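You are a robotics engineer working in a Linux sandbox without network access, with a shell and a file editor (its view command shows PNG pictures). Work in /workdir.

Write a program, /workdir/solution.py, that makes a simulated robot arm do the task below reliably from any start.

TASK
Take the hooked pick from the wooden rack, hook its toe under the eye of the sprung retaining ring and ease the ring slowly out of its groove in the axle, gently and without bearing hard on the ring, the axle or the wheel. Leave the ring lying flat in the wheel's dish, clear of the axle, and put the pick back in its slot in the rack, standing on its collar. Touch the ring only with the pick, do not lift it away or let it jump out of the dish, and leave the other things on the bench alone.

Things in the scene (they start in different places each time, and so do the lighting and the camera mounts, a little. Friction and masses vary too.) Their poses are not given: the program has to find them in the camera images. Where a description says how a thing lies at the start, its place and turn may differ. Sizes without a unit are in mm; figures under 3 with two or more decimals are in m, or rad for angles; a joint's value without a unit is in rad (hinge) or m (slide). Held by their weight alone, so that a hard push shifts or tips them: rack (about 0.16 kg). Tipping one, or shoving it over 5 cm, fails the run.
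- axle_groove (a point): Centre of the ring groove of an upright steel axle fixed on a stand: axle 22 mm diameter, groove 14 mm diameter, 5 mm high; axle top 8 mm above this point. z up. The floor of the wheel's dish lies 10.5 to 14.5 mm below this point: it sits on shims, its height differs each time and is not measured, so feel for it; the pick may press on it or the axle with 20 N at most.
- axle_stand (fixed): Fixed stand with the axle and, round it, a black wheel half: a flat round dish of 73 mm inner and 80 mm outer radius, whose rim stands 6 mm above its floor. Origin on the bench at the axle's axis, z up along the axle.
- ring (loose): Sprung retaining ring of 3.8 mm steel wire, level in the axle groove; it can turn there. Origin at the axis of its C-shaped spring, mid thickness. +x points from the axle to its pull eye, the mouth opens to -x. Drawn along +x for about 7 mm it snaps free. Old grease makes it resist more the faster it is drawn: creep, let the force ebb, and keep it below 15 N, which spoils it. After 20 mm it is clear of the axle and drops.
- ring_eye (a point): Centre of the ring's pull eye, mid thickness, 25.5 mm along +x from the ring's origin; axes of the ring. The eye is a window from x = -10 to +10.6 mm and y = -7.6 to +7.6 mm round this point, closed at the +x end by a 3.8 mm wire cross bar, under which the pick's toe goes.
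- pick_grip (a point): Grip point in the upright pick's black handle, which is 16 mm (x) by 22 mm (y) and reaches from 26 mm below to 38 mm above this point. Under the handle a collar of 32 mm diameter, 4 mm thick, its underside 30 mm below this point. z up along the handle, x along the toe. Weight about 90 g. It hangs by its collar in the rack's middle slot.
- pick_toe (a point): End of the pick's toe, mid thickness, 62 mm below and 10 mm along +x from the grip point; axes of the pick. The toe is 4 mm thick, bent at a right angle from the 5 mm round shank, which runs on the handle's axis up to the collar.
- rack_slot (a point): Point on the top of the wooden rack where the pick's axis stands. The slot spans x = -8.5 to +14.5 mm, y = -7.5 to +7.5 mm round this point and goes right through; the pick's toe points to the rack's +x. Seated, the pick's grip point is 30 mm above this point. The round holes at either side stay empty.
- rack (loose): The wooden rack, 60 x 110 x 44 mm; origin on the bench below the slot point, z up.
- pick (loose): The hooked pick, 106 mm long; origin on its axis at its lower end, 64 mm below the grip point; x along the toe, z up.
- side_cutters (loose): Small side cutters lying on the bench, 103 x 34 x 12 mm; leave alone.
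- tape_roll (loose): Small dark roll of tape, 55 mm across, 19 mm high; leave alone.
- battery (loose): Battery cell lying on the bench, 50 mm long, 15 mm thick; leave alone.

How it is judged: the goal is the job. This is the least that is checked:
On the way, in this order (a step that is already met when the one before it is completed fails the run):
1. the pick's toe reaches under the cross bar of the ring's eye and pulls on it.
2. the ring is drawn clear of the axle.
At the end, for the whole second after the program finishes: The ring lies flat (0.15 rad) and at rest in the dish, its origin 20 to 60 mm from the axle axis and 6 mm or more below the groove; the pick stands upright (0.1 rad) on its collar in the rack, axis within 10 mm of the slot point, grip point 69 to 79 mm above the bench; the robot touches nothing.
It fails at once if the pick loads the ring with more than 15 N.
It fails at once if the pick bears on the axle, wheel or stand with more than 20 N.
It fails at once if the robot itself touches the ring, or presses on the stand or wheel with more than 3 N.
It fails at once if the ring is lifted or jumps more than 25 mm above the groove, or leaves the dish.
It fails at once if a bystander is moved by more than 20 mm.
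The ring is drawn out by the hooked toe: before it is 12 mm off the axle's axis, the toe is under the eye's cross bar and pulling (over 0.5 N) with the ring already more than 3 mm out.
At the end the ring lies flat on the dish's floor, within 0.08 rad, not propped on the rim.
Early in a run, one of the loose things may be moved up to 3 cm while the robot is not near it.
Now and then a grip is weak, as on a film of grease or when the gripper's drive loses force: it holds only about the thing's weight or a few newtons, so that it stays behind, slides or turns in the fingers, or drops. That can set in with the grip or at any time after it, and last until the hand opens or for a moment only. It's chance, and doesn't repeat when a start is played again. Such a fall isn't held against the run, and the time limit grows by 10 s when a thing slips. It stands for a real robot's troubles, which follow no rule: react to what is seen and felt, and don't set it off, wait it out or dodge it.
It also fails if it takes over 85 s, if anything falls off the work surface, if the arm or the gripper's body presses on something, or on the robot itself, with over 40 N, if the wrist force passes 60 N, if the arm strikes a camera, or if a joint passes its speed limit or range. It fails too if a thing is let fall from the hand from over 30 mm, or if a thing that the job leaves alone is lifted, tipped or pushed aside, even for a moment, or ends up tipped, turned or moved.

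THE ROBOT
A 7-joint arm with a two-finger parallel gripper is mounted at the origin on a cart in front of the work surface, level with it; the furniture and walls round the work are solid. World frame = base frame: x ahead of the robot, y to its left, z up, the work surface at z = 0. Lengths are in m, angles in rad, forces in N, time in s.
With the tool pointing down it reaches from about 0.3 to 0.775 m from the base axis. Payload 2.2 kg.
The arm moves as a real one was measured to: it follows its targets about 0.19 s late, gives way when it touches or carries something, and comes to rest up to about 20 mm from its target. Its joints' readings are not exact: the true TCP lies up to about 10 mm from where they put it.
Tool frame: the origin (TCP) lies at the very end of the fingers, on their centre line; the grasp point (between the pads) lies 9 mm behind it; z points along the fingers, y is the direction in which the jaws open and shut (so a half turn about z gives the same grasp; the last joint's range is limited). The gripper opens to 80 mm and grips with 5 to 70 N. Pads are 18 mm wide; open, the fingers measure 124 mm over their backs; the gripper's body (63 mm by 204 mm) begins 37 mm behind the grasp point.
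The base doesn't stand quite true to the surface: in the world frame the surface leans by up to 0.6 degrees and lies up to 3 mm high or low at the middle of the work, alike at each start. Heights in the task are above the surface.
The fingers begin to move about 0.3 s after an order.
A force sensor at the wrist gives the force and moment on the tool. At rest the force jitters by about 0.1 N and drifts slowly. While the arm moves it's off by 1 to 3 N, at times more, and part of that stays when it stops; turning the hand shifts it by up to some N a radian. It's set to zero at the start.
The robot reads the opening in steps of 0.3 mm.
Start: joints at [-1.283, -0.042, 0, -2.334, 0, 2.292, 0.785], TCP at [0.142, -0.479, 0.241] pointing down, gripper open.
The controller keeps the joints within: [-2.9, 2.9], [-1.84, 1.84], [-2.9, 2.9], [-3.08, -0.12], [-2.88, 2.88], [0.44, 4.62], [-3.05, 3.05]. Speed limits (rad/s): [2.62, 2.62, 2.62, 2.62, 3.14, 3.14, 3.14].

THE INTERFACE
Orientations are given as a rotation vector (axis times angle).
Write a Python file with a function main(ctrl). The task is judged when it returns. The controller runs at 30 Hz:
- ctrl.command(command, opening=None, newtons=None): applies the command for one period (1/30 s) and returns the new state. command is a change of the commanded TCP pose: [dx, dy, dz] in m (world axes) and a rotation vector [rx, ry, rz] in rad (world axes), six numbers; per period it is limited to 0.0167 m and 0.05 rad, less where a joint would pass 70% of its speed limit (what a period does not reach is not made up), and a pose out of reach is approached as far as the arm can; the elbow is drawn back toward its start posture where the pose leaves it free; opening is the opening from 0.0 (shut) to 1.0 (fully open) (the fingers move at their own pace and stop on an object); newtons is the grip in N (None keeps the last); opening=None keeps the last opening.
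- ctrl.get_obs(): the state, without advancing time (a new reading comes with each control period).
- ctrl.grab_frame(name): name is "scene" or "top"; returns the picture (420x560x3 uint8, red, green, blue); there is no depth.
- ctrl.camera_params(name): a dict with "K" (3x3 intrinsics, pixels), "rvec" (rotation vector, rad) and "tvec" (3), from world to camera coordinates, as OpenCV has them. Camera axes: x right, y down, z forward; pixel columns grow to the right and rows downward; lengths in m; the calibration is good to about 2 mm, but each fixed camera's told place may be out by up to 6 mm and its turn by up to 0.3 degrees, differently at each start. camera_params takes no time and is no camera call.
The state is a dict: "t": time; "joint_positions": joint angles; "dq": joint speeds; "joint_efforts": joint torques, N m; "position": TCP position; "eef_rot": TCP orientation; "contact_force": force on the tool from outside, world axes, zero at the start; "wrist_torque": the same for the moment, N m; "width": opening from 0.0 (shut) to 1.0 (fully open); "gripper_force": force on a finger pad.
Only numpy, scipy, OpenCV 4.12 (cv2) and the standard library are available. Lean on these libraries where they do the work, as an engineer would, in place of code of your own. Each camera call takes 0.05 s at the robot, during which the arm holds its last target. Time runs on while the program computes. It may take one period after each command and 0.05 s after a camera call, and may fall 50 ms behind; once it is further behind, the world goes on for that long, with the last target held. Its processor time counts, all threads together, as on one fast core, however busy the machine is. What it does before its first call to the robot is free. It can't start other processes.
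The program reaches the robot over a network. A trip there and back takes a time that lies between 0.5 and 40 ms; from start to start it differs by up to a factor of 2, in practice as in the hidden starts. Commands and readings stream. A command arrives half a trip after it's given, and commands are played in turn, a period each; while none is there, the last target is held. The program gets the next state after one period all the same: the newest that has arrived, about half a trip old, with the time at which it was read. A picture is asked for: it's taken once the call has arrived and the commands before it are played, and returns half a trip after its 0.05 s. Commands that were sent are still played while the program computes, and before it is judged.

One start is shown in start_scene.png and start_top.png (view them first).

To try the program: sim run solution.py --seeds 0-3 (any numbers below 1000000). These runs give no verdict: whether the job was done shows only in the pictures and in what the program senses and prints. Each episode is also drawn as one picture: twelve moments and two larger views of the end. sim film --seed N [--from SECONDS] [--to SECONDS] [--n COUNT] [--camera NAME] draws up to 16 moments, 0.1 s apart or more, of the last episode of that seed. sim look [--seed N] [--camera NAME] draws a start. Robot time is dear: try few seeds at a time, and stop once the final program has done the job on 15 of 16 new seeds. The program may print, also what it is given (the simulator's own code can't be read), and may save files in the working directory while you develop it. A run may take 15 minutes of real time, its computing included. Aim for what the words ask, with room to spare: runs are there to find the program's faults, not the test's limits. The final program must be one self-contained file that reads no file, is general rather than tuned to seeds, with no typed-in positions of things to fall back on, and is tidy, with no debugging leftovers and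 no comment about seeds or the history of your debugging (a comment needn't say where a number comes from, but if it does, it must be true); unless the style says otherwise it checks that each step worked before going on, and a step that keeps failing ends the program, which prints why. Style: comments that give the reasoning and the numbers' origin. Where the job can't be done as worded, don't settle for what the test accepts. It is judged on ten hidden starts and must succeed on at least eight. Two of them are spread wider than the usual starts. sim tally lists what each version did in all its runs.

View /workdir/start_scene.png

View /workdir/start_top.png

```bash
cd /workdir; ls -la; sim --help; sim run --help; sim film --help; sim look --help; nproc; python3 -V
```

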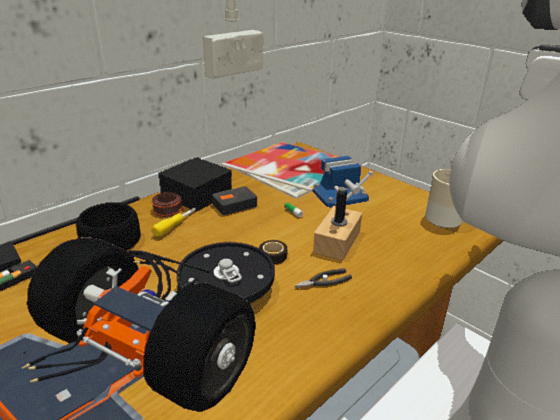

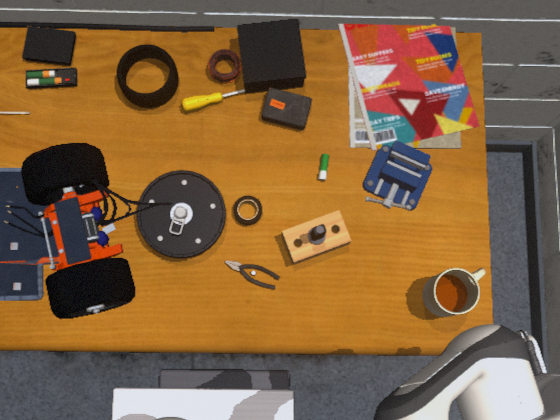

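```text
total 800
drwxr-xr-x  3 agent agent   4096 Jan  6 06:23 .
drwxr-xr-x 23 root  root    4096 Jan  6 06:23 ..
drwxr-xr-x  2 agent agent   4096 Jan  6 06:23 pics
-rw-r--r--  1 agent agent 414958 Jan  1  1970 start_scene.png
-rw-r--r--  1 agent agent 385691 Jan  1  1970 start_top.png
usage: sim [-h] {run,look,film,tally} ...

positional arguments:
  {run,look,film,tally}

options:
  -h, --help            show this help message and exit
usage: sim run [-h] [--seeds SEEDS] [--film] program

positional arguments:
  program

options:
  -h, --help     show this help message and exit
  --seeds SEEDS
  --film
usage: sim film [-h] [--seed SEED] [--from START] [--to STOP] [--n N]
                [--camera CAMERA]

options:
  -h, --help       show this help message and exit
  --seed SEED
  --from START
  --to STOP
  --n N
  --camera CAMERA
usage: sim look [-h] [--seed SEED] [--camera CAMERA]

options:
  -h, --help       show this help message and exit
  --seed SEED
  --camera CAMERA
4
Python 3.13.15
```

```bash
cd /workdir; mkdir -p dev data; cat > dev/grab.py <<'E'
import numpy as np, pickle, time, os
def main(ctrl):
    o=ctrl.get_obs()
    d={'obs':o}
    for n in ('scene','top'):
        d[n]=[ctrl.grab_frame(n) for _ in range(3)]
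        d[n+'_p']=ctrl.camera_params(n)
    print(o); print(d['scene_p'],d['top_p'])
    k=len(os.listdir('/workdir/data'))
    pickle.dump(d,open('/workdir/data/s%d_%d.pkl'%(k,int(time.time()*1000)%100000),'wb'))
E
sim run dev/grab.py --seeds 0-1; ls data pics; sim tally
python3 -c "
import cv2
a=cv2.imread('start_top.png');b=cv2.imread('start_scene.png')
cv2.imwrite('pics/z.png',cv2.vconcat([cv2.resize(a[160:300,125:365],None,fx=5,fy=5,interpolation=cv2.INTER_CUBIC),cv2.resize(b[175:315,150:390],None,fx=5,fy=5,interpolation=cv2.INTER_CUBIC)]))"
```

View /workdir/pics/z.png

```text
seed 0: ran (1.62 s)
  peaks (forces smoothed over 0.04 s; joint_speed as a share of its limit): {'wrist_N': 0.05, 'joint_speed': 0.0}
  printed:
    {'t': 0.0, 'joint_positions': array([-1.28310376e+00, -3.36404155e-02,  1.07176569e-04, -2.33358666e+00,
           -4.10336424e-05,  2.29254337e+00,  7.85407136e-01]), 'dq': array([-0.00394833, -0.00078401, -0.00330741,  0.00043455,  0.00209195,
            0.00658444,  0.000506  ]), 'joint_efforts': array([ 1.71651382e-01, -2.81120720e+01,  2.14090098e-01,  2.12839592e+01,
            4.57385990e-01,  2.48016262e+00,  2.39915138e-02]), 'position': array([ 0.1417833 , -0.47898495,  0.23743962]), 'eef_rot': array([-2.513522  ,  1.87725414,  0.00933586]), 'contact_force': array([0., 0., 0.]), 'wrist_torque': array([-0.00295233, -0.00190967, -0.00444077]), 'gripper_force': 0.0, 'width': 0.9999503105590062}
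    {'K': array([[468.33255292,   0.        , 287.68700627],
           [  0.        , 468.33255292, 209.70369363],
           [  0.        ,   0.        ,   1.        ]]), 'rvec': array([ 0.84974318, -2.30506164,  1.30439739]), 'tvec': array([0.2564815 , 0.2579853 , 0.53389296])} {'K': array([[760.13764949,   0.        , 278.9591435 ],
           [  0.        , 760.13764949, 207.26935053],
           [  0.        ,   0.        ,   1.        ]]), 'rvec': array([ 2.11806356, -2.1266161 ,  0.21400225]), 'tvec': array([-0.09322971,  0.48637591,  1.29558408])}
seed 1: ran (1.63 s)
  peaks (forces smoothed over 0.04 s; joint_speed as a share of its limit): {'wrist_N': 0.05, 'joint_speed': 0.0}
  printed:
    {'t': 0.0, 'joint_positions': array([-1.28309925e+00, -3.36362801e-02,  1.00883541e-04, -2.33359115e+00,
           -3.97589277e-05,  2.29255530e+00,  7.85398217e-01]), 'dq': array([-0.00337501,  0.00067203,  0.0041727 ,  0.0038263 ,  0.00258409,
            0.00360845,  0.00162924]), 'joint_efforts': array([ 1.78883230e-01, -2.80582602e+01,  2.39959400e-01,  2.13480161e+01,
            5.05320874e-01,  2.50083013e+00,  2.31489655e-02]), 'position': array([ 0.14178271, -0.47898551,  0.23743666]), 'eef_rot': array([-2.51352874,  1.87724684,  0.00933058]), 'contact_force': array([0., 0., 0.]), 'wrist_torque': array([ 0.0043822 , -0.01002626,  0.00296637]), 'gripper_force': 0.0, 'width': 0.9999503105590062}
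    {'K': array([[468.33255292,   0.        , 287.68700627],
           [  0.        , 468.33255292, 209.70369363],
           [  0.        ,   0.        ,   1.        ]]), 'rvec': array([ 0.91825922, -2.27645344,  1.29299273]), 'tvec': array([0.28787346, 0.26772138, 0.52929159])} {'K': array([[760.13764949,   0.        , 278.9591435 ],
           [  0.        , 760.13764949, 207.26935053],
           [  0.        ,   0.        ,   1.        ]]), 'rvec': array([ 2.11780108, -2.15678062,  0.193115  ]), 'tvec': array([-0.10403823,  0.45502875,  1.30218425])}
2 run
data:
s0_59962.pkl
s1_60165.pkl

pics:
version 1, dev/grab.py: 2 runs, on seeds 0-1; peak wrist force 0 N, highest fall 0 mm, largest shift of a thing to be left alone 0 mm
The program as it stands hasn't run.
```

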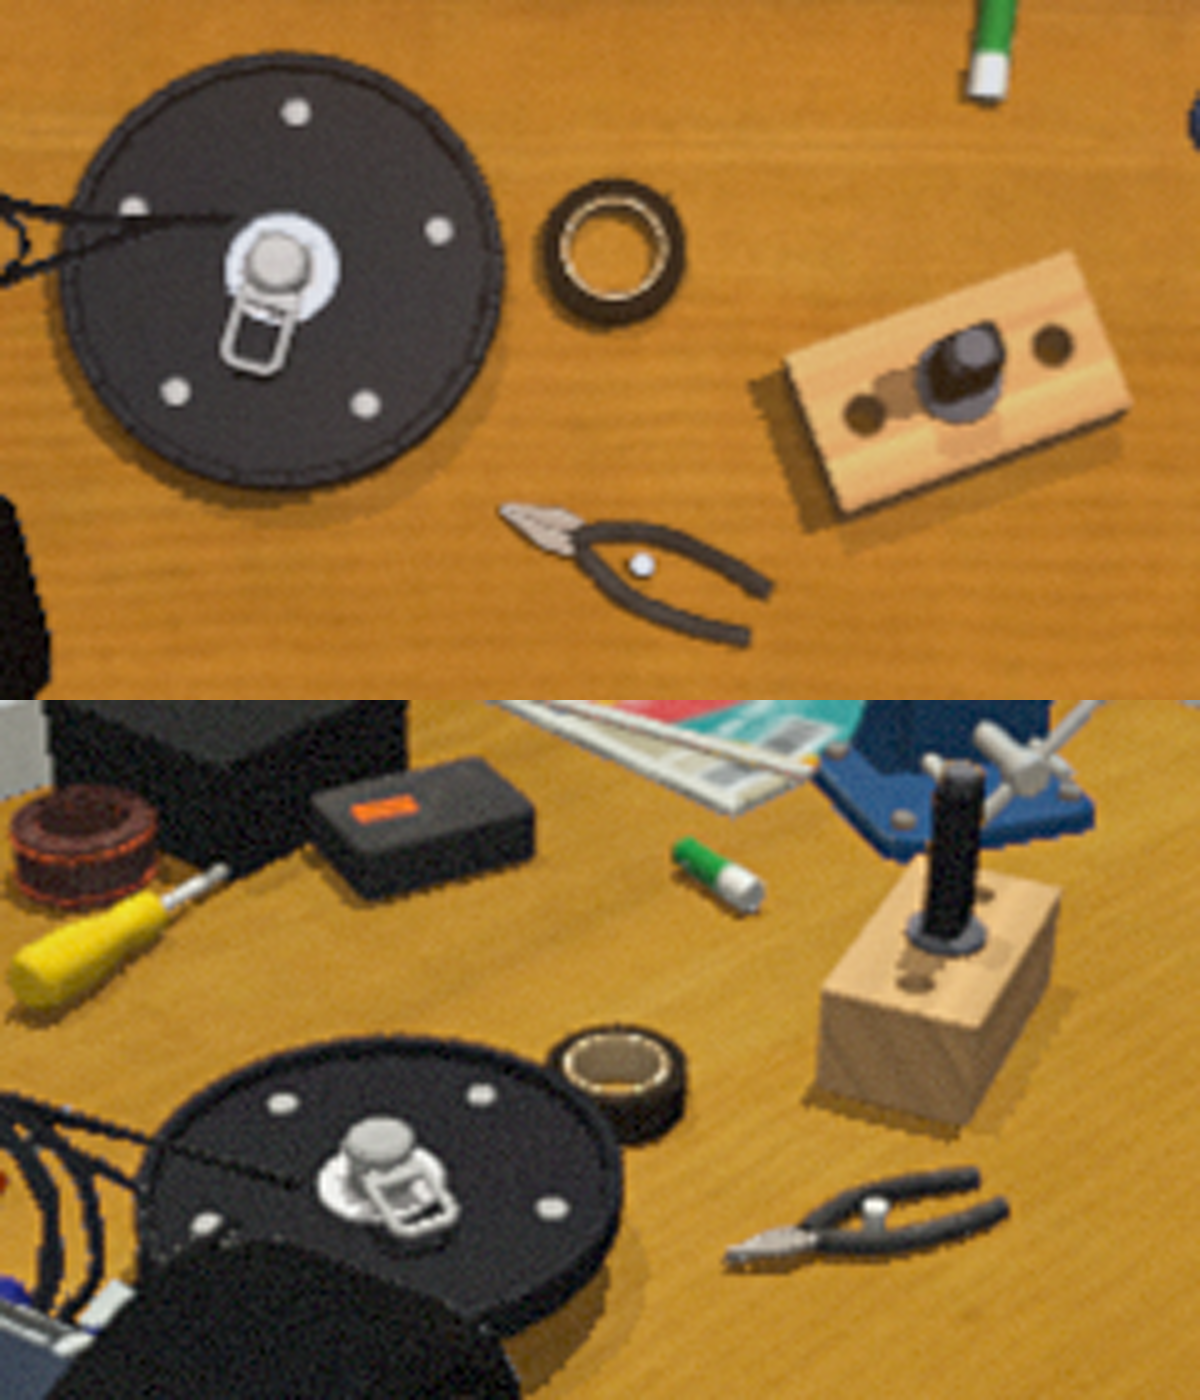

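```bash
cd /workdir; rm data/*; sed -i '/print(o)/d' dev/grab.py; for s in $(seq 0 15); do sim run dev/grab.py --seeds $s >/dev/null; mv data/s*_*.pkl data/g$s.pkl; done; ls data; sim look --seed 3; ls pics
python3 -c "
import cv2,pickle,numpy as np
D=[pickle.load(open('data/g%d.pkl'%i,'rb')) for i in range(16)]
for n,sl in (('top',np.s_[110:350,70:430]),('scene',np.s_[140:380,90:450])):
  im=cv2.vconcat([cv2.hconcat([D[4*r+c][n][0][sl] for c in range(4)]) for r in range(4)])
  cv2.imwrite('pics/all_%s.png'%n,cv2.resize(im[...,::-1],None,fx=1.3,fy=1.3,interpolation=cv2.INTER_CUBIC))
  for d in D[:5]:
    p=d[n+'_p'];R=cv2.Rodrigues(p['rvec'])[0];print(n,-R.T@p['tvec'],R[2])
  print(np.std(D[0][n][0].astype(float)-D[0][n][1])/1.414)
"
```

View /workdir/pics/all_top.png

View /workdir/pics/all_scene.png

```text
g0.pkl
g1.pkl
g10.pkl
g11.pkl
g12.pkl
g13.pkl
g14.pkl
g15.pkl
g2.pkl
g3.pkl
g4.pkl
g5.pkl
g6.pkl
g7.pkl
g8.pkl
g9.pkl
picture: /workdir/pics/look_1.png
look_1.png
z.png
top [ 0.22665068 -0.08568755  1.36567878] [ 0.19306814 -0.00707325 -0.98115986]
top [ 0.22639636 -0.09640168  1.36125323] [ 0.16897096 -0.01186608 -0.9855496 ]
top [ 0.21286673 -0.10377333  1.39025504] [ 0.18817827 -0.002478   -0.98213176]
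top [ 0.22808183 -0.10422658  1.38506979] [ 0.17589854 -0.0024341  -0.98440529]
top [ 0.22856308 -0.09821295  1.35784555] [ 0.19471094 -0.01439618 -0.98075502]
2.0808702991301327
scene [-0.02645733  0.41073024  0.49797745] [ 0.56933148 -0.64468464 -0.51014054]
scene [-0.01026863  0.42912863  0.50043843] [ 0.59278509 -0.62048777 -0.51342065]
scene [-0.03106324  0.41047577  0.50660288] [ 0.57878602 -0.62964919 -0.51821679]
scene [-0.02148146  0.4221741   0.5107395 ] [ 0.58657863 -0.62644244 -0.51331802]
scene [-0.014915    0.43304408  0.52210535] [ 0.57009772 -0.63063192 -0.52658521]
2.6446791182072906
```

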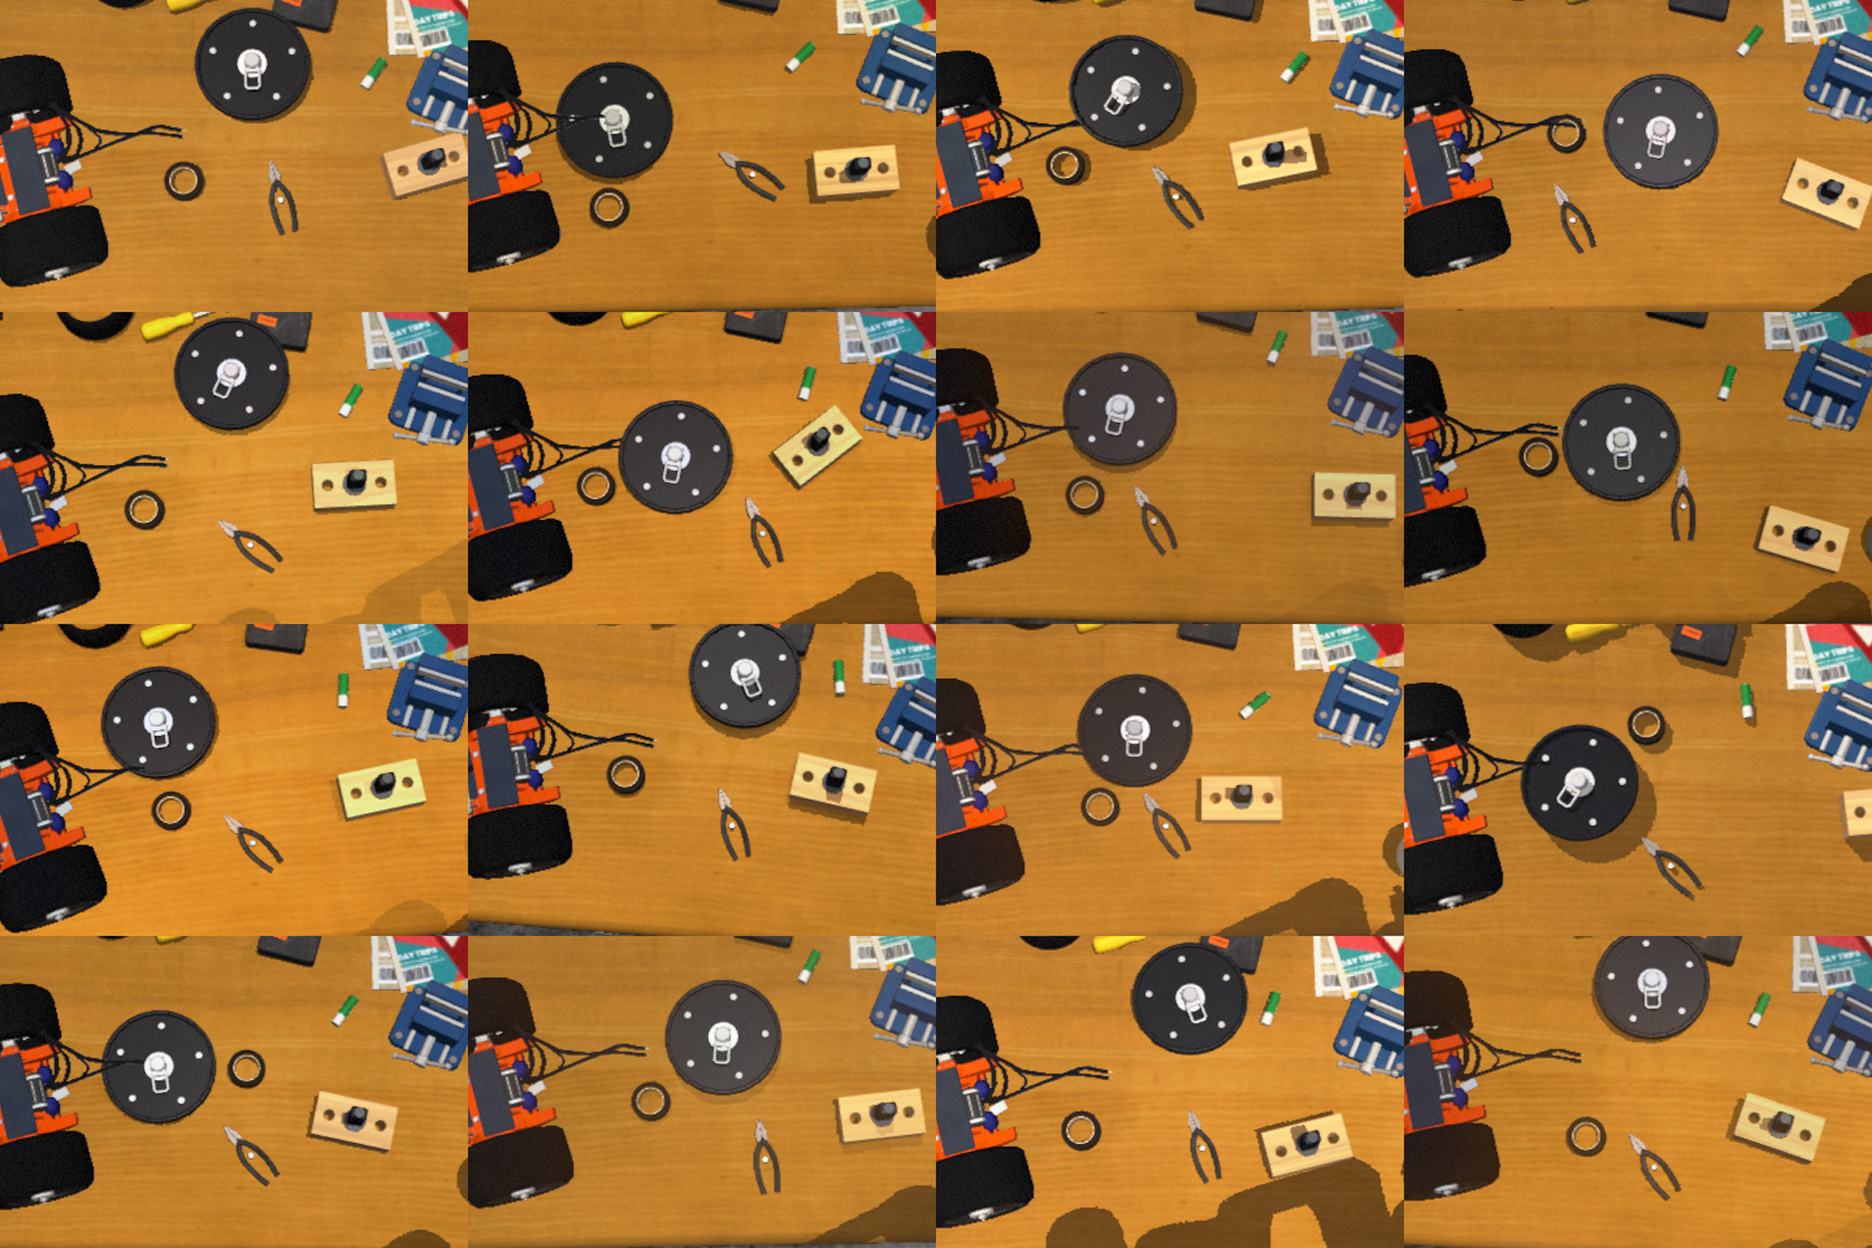

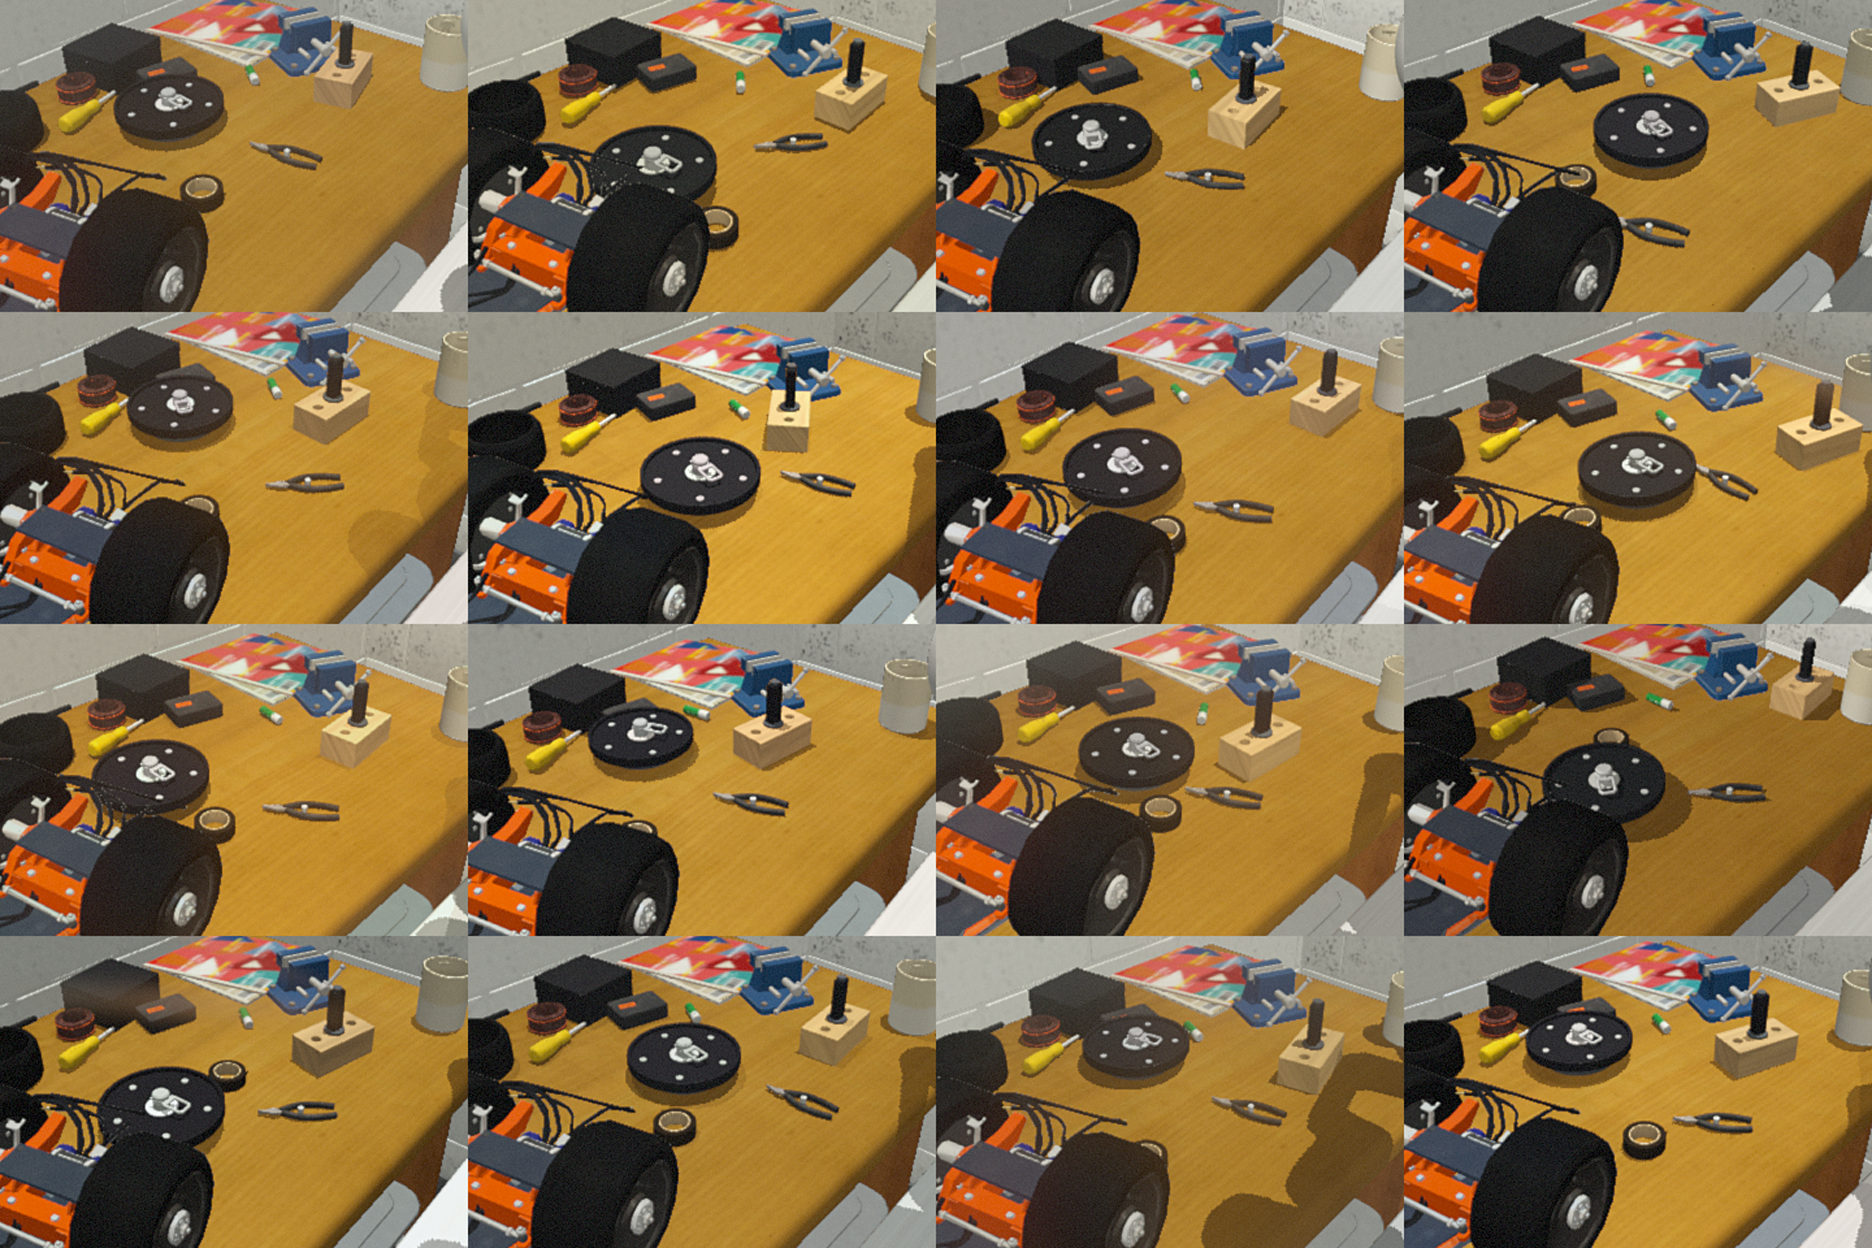

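```bash
cd /workdir; cat > dev/v0.py <<'E'
import numpy as np, cv2, pickle
class Cam:
    def __init__(s,p):
        s.K=p['K'];s.R=cv2.Rodrigues(np.asarray(p['rvec'],float))[0];s.t=np.asarray(p['tvec'],float);s.c=-s.R.T@s.t
    def proj(s,P):
        q=(np.asarray(P)@s.R.T+s.t)@s.K.T
        return q[...,:2]/q[...,2:]
    def ray(s,uv):
        d=s.R.T@np.linalg.solve(s.K,[uv[0],uv[1],1.]);return d/np.linalg.norm(d)
    def hit(s,uv,z):
        d=s.ray(uv);return s.c+d*(z-s.c[2])/d[2]
    def plan(s,img,c,half,res,z,interp=cv2.INTER_LINEAR):
        n=[int(round(h/res)) for h in half]
        A=np.array([[res,0,c[0]-n[0]*res],[0,res,c[1]-n[1]*res],[0,0,z],[0,0,1]])
        H=s.K@np.c_[s.R,s.t]@A
        return cv2.warpPerspective(img,H,(2*n[0]+1,2*n[1]+1),flags=interp|cv2.WARP_INVERSE_MAP,borderMode=cv2.BORDER_REPLICATE),A
def grid(n,res):
    a=np.arange(-n,n+1)*res;return np.meshgrid(a,a)
def rack0(cam,img):
    res=.003
    P,A=cam.plan(img.astype(np.float32),(.55,0),(.3,.55),res,.044)
    f=P[...,1]+P[...,2]
    X,Y=grid(24,res);best=(-1,)
    for yaw in np.arange(0,np.pi,np.pi/24):
        x=X*np.cos(yaw)+Y*np.sin(yaw);y=-X*np.sin(yaw)+Y*np.cos(yaw)
        T=((abs(x)<.03)&(abs(y)<.055)).astype(np.float32)
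        T[np.hypot(x,abs(y)-.035)<.007]=-.5;T[np.hypot(x,y)<.015]=-.5
        r=cv2.matchTemplate(f,T,cv2.TM_CCOEFF_NORMED);_,m,_,l=cv2.minMaxLoc(r)
        if m>best[0]:best=(m,(A@[l[0]+24,l[1]+24,1])[:3],yaw)
    return best
def wheel0(cam,img,z=.04):
    res=.003
    P,A=cam.plan(img.astype(np.float32),(.55,0),(.3,.55),res,z)
    X,Y=grid(30,res);r=np.hypot(X,Y)
    T=np.where(r<.02,1.5,np.where(r<.08,0,1)).astype(np.float32)
    m=cv2.matchTemplate(P[...,0],T,cv2.TM_CCOEFF_NORMED);_,m,_,l=cv2.minMaxLoc(m)
    return m,(A@[l[0]+30,l[1]+30,1])[:3]
if __name__=='__main__':
    rows=[];rows2=[]
    for i in range(16):
        d=pickle.load(open('data/g%d.pkl'%i,'rb'));c=Cam(d['top_p']);im=np.mean(d['top'],0).astype(np.float32)
        s=Cam(d['scene_p']);ims=np.mean(d['scene'],0).astype(np.float32)
        r=rack0(c,im);w=wheel0(c,im);print(i,np.round(r[0],2),r[1].round(3),round(np.degrees(r[2])),round(w[0],2),w[1].round(3))
        def crop(im,uv,h,k):return cv2.resize(cv2.getRectSubPix(im,(2*h,2*h),(int(uv[0])+.5,int(uv[1])+.5)),None,fx=k,fy=k,interpolation=cv2.INTER_CUBIC)
        if i<8: rows.append(cv2.vconcat([crop(im,c.proj(r[1]),40,6),crop(ims,s.proj(r[1]+[0,0,.02]),40,6),crop(im,c.proj(w[1]),30,8),crop(ims,s.proj(w[1]),30,8)]))
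    cv2.imwrite('pics/z.png',cv2.hconcat(rows[:4])[...,::-1])
E
python3 dev/v0.py
```

View /workdir/pics/z.png

```text
0 0.7 [ 0.436 -0.306  0.044] 15 0.83 [ 0.577 -0.069  0.04 ]
1 0.84 [ 0.391 -0.267  0.044] 7 0.91 [0.466 0.057 0.04 ]
2 0.84 [ 0.427 -0.195  0.044] 7 0.84 [0.526 0.006 0.04 ]
3 0.89 [ 0.373 -0.312  0.044] 158 0.93 [ 0.463 -0.087  0.04 ]
4 0.86 [ 0.421 -0.222  0.044] 0 0.83 [ 0.586 -0.069  0.04 ]
5 0.85 [ 0.466 -0.219  0.044] 37 0.92 [ 0.457 -0.021  0.04 ]
6 0.87 [ 0.391 -0.321  0.044] 0 0.89 [0.505 0.006 0.04 ]
7 0.88 [ 0.328 -0.3    0.044] 165 0.89 [ 0.463 -0.057  0.04 ]
8 0.87 [ 0.415 -0.264  0.044] 7 0.89 [0.538 0.036 0.04 ]
9 0.84 [ 0.445 -0.225  0.044] 172 0.76 [ 0.592 -0.09   0.04 ]
10 0.85 [ 0.403 -0.174  0.044] 0 0.92 [ 0.505 -0.027  0.04 ]
11 0.71 [ 0.409 -0.39   0.044] 7 0.86 [0.442 0.024 0.04 ]
12 0.84 [ 0.397 -0.228  0.044] 165 0.92 [0.469 0.045 0.04 ]
13 0.88 [ 0.385 -0.288  0.044] 7 0.92 [ 0.499 -0.078  0.04 ]
14 0.81 [ 0.376 -0.234  0.044] 15 0.83 [ 0.58  -0.075  0.04 ]
15 0.87 [ 0.394 -0.243  0.044] 165 0.79 [ 0.586 -0.06   0.04 ]
[ WARN:0@1.338] global loadsave.cpp:1063 imwrite_ Unsupported depth image for selected encoder is fallbacked to CV_8U.
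```

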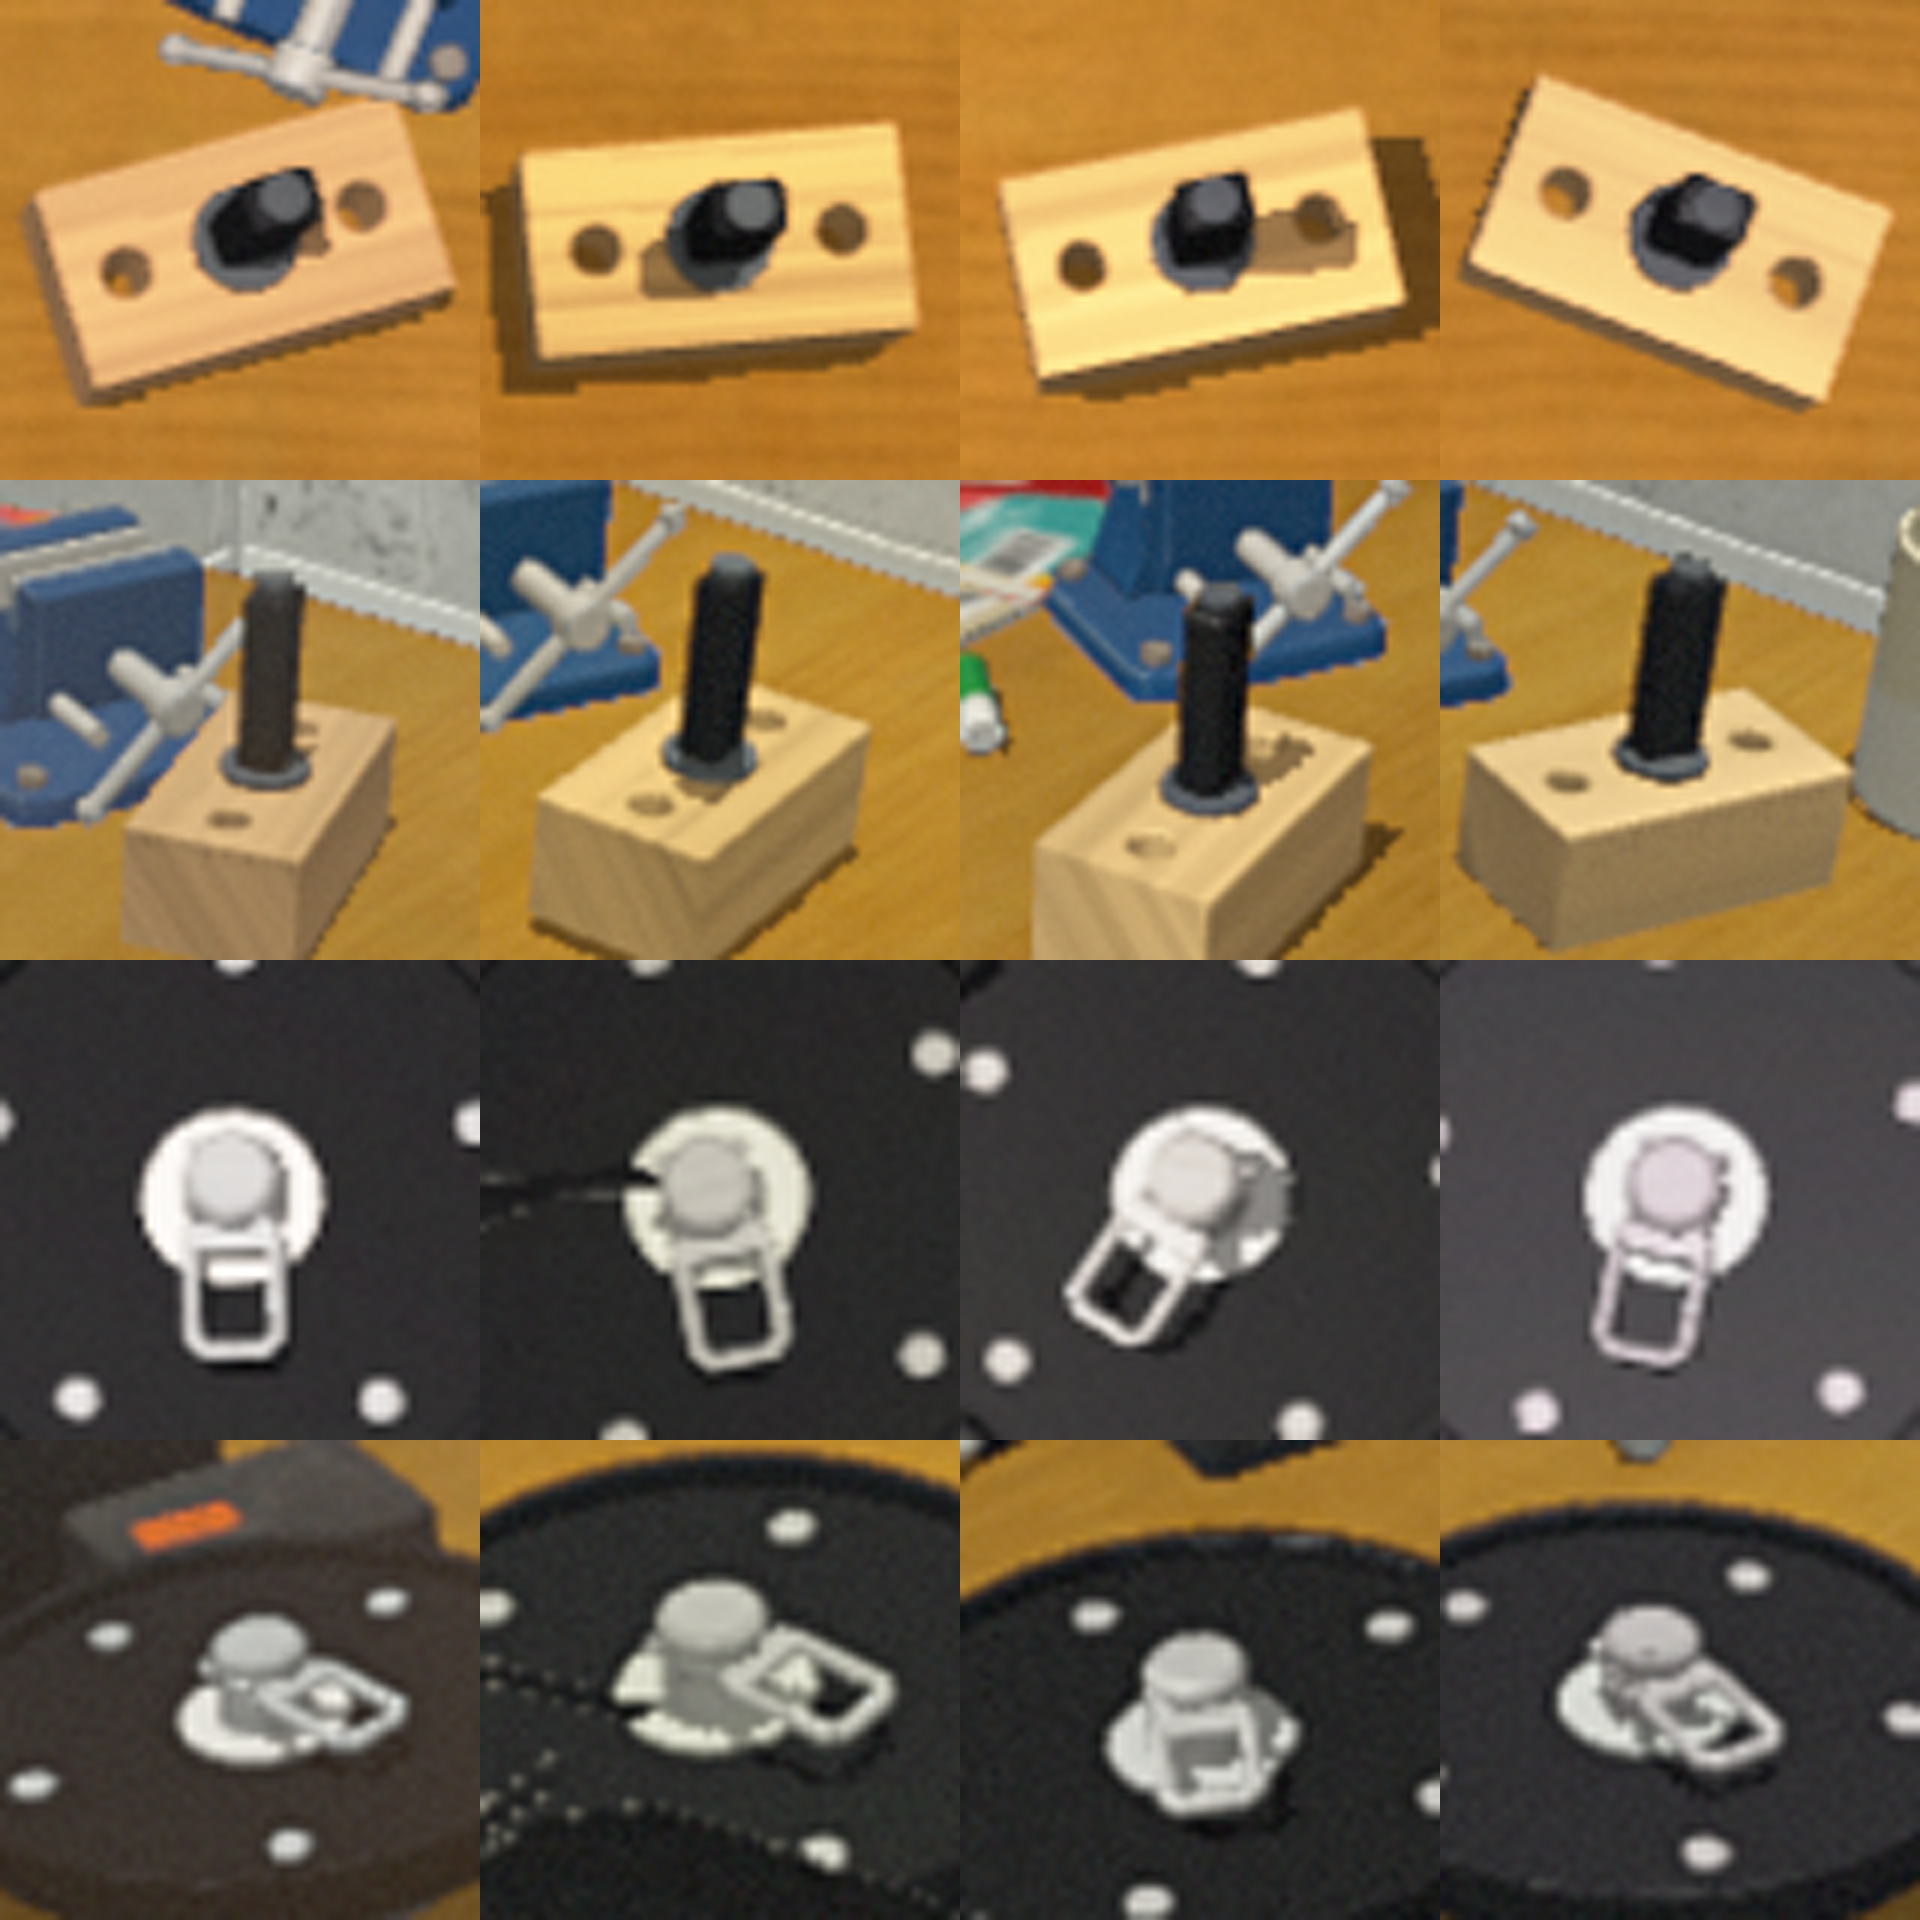

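```bash
cd /workdir; cat > dev/ex1_body.py <<'E'
from scipy.spatial.transform import Rotation as Rot
LOG=[];PICS=[]
def down(yaw):  # jaws along yaw
    y=np.array([np.cos(yaw),np.sin(yaw),0]);z=np.array([0,0,-1.]);return Rot.from_matrix(np.c_[np.cross(y,z),y,z])
def main(ctrl):
    o=ctrl.get_obs();top=Cam(ctrl.camera_params('top'))
    S={'p':np.array([0.142,-0.479,0.241]),'R':Rot.from_rotvec(o['eef_rot']),'o':o}
    def step(p,R,op=None):
        o=ctrl.command(np.r_[p-S['p'],(R*S['R'].inv()).as_rotvec()],op);S.update(p=p.copy(),R=R,o=o)
        LOG.append((o,p.copy(),R.as_rotvec()))
    def move(p,R,T,op=None,via=None):
        p0,R0=S['p'],S['R'];w=(R*R0.inv()).as_rotvec();n=max(1,int(T*30))
        for i in range(1,n+1):
            s=i/n;s=s*s*(3-2*s);step(p0+(p-p0)*s,Rot.from_rotvec(w*s)*R0,op)
    def wait(T,op=None):
        for i in range(int(T*30)):step(S['p'],S['R'],op)
    def pic(tag):
        PICS.append((tag,S['o'],ctrl.grab_frame('scene'),ctrl.grab_frame('top')))
        o=S['o'];print(tag,round(o['t'],2),((o['position']-S['p'])*1e3).round(1),(Rot.from_rotvec(o['eef_rot'])*S['R'].inv()).as_rotvec().round(4),o['contact_force'].round(2),o['joint_positions'].round(2))
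    pic('start')
    im=PICS[0][3].astype(np.float32);_,r,yaw=rack0(top,im);_,w=wheel0(top,im)
    yaw=(yaw+np.pi/2)%np.pi-np.pi/2
    R=down(yaw);p=r+[0,0,.12]
    move(p+[0,0,.03],R,3.);move(p,R,.5);wait(1);pic('above')
    wait(1.2,0.);pic('closed')
    for ax in ([1,0,0],[-1,0,0],[0,-1,0]):
        move(p+[0,0,.02],Rot.from_rotvec(np.array(ax)*.6)*R,1.5);wait(.7);pic('tilt')
    move(p,R,1.2);wait(.7);pic('back')
    p=w+[0,0,.12];move(p,down(0),1.5);wait(1);pic('wheel')
    for ax in np.eye(3):
        for sg in (1,-1):
            for i in range(45):step(S['p']+ax*sg*.01/45,S['R'])
            wait(.5)
    pickle.dump((LOG,PICS,ctrl.camera_params('scene'),ctrl.camera_params('top')),open('/workdir/data/ex1.pkl','wb'))
E
(sed '/^if __name__/,$d' dev/v0.py; cat dev/ex1_body.py) > dev/ex1.py; sim run dev/ex1.py --seeds 1
python3 -c "
import pickle,cv2,numpy as np
L,P,_,_=pickle.load(open('data/ex1.pkl','rb'))
P=P[1:]
rows=[cv2.hconcat([p[2],p[3]]) for p in P]+[np.zeros((420,1120,3),np.uint8)]
cv2.imwrite('pics/z.png',cv2.hconcat([cv2.vconcat(rows[:4]),cv2.vconcat(rows[4:8])])[...,::-1])
"; python3 -c "import matplotlib; print(matplotlib.__version__)"; ls pics
```

View /workdir/pics/z.png

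```text
seed 1: ran (30.93 s)
  peaks (forces smoothed over 0.04 s; joint_speed as a share of its limit): {'wrist_N': 1.06, 'joint_speed': 0.71}
  printed:
    start 0.0 [-0.2  0.  -3.6] [0. 0. 0.] [0. 0. 0.] [-1.28 -0.03  0.   -2.33 -0.    2.29  0.79]
    above 4.61 [-1.   1.7 -5.3] [ 0.0232  0.0165 -0.0171] [-4.85  7.86  0.25] [-0.7   0.05  0.1  -2.47  0.01  2.49 -1.51]
    closed 5.92 [-1.2  1.6 -5.4] [ 0.0219  0.0174 -0.0166] [-4.99  7.86  0.36] [-0.67  0.05  0.07 -2.47  0.01  2.49 -1.51]
    tilt 8.24 [-2.2 -0.3 -7.4] [-0.0178  0.0166 -0.0034] [-4.63  5.23  2.06] [-0.79  0.22  0.03 -2.16  0.42  1.92 -1.9 ]
    tilt 10.56 [  4.5  -0.1 -10.4] [0.0402 0.004  0.0137] [-4.63  8.89 -2.45] [-0.68 -0.01  0.16 -2.56 -1.07  2.59 -0.53]
    tilt 12.88 [ 0.3 -0.9 -6. ] [-0.1465  0.1655 -0.0526] [-5.99  8.38 -1.48] [ 0.07 -0.06 -0.56 -2.7   0.83  3.09 -2.23]
    back 14.89 [ 2.8  1.4 -4.4] [-0.1203  0.122   0.0581] [-4.53  8.28 -0.12] [-0.37  0.07 -0.19 -2.44 -0.25  2.46 -1.33]
    wheel 17.51 [ 2.7 -3.7 -4. ] [-0.1133  0.1378  0.0604] [-4.11  8.32 -0.25] [ 0.01  0.11  0.13 -2.37 -0.15  2.32 -0.59]
seed 1 drawn, picture: /workdir/pics/film_19_1.png
1 run
all_scene.png
all_top.png
film_19_1.png
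look_1.png
z.png
Traceback (most recent call last):
  File "<string>", line 1, in <module>
    import matplotlib; print(matplotlib.__version__)
    ^^^^^^^^^^^^^^^^^
ModuleNotFoundError: No module named 'matplotlib'
```

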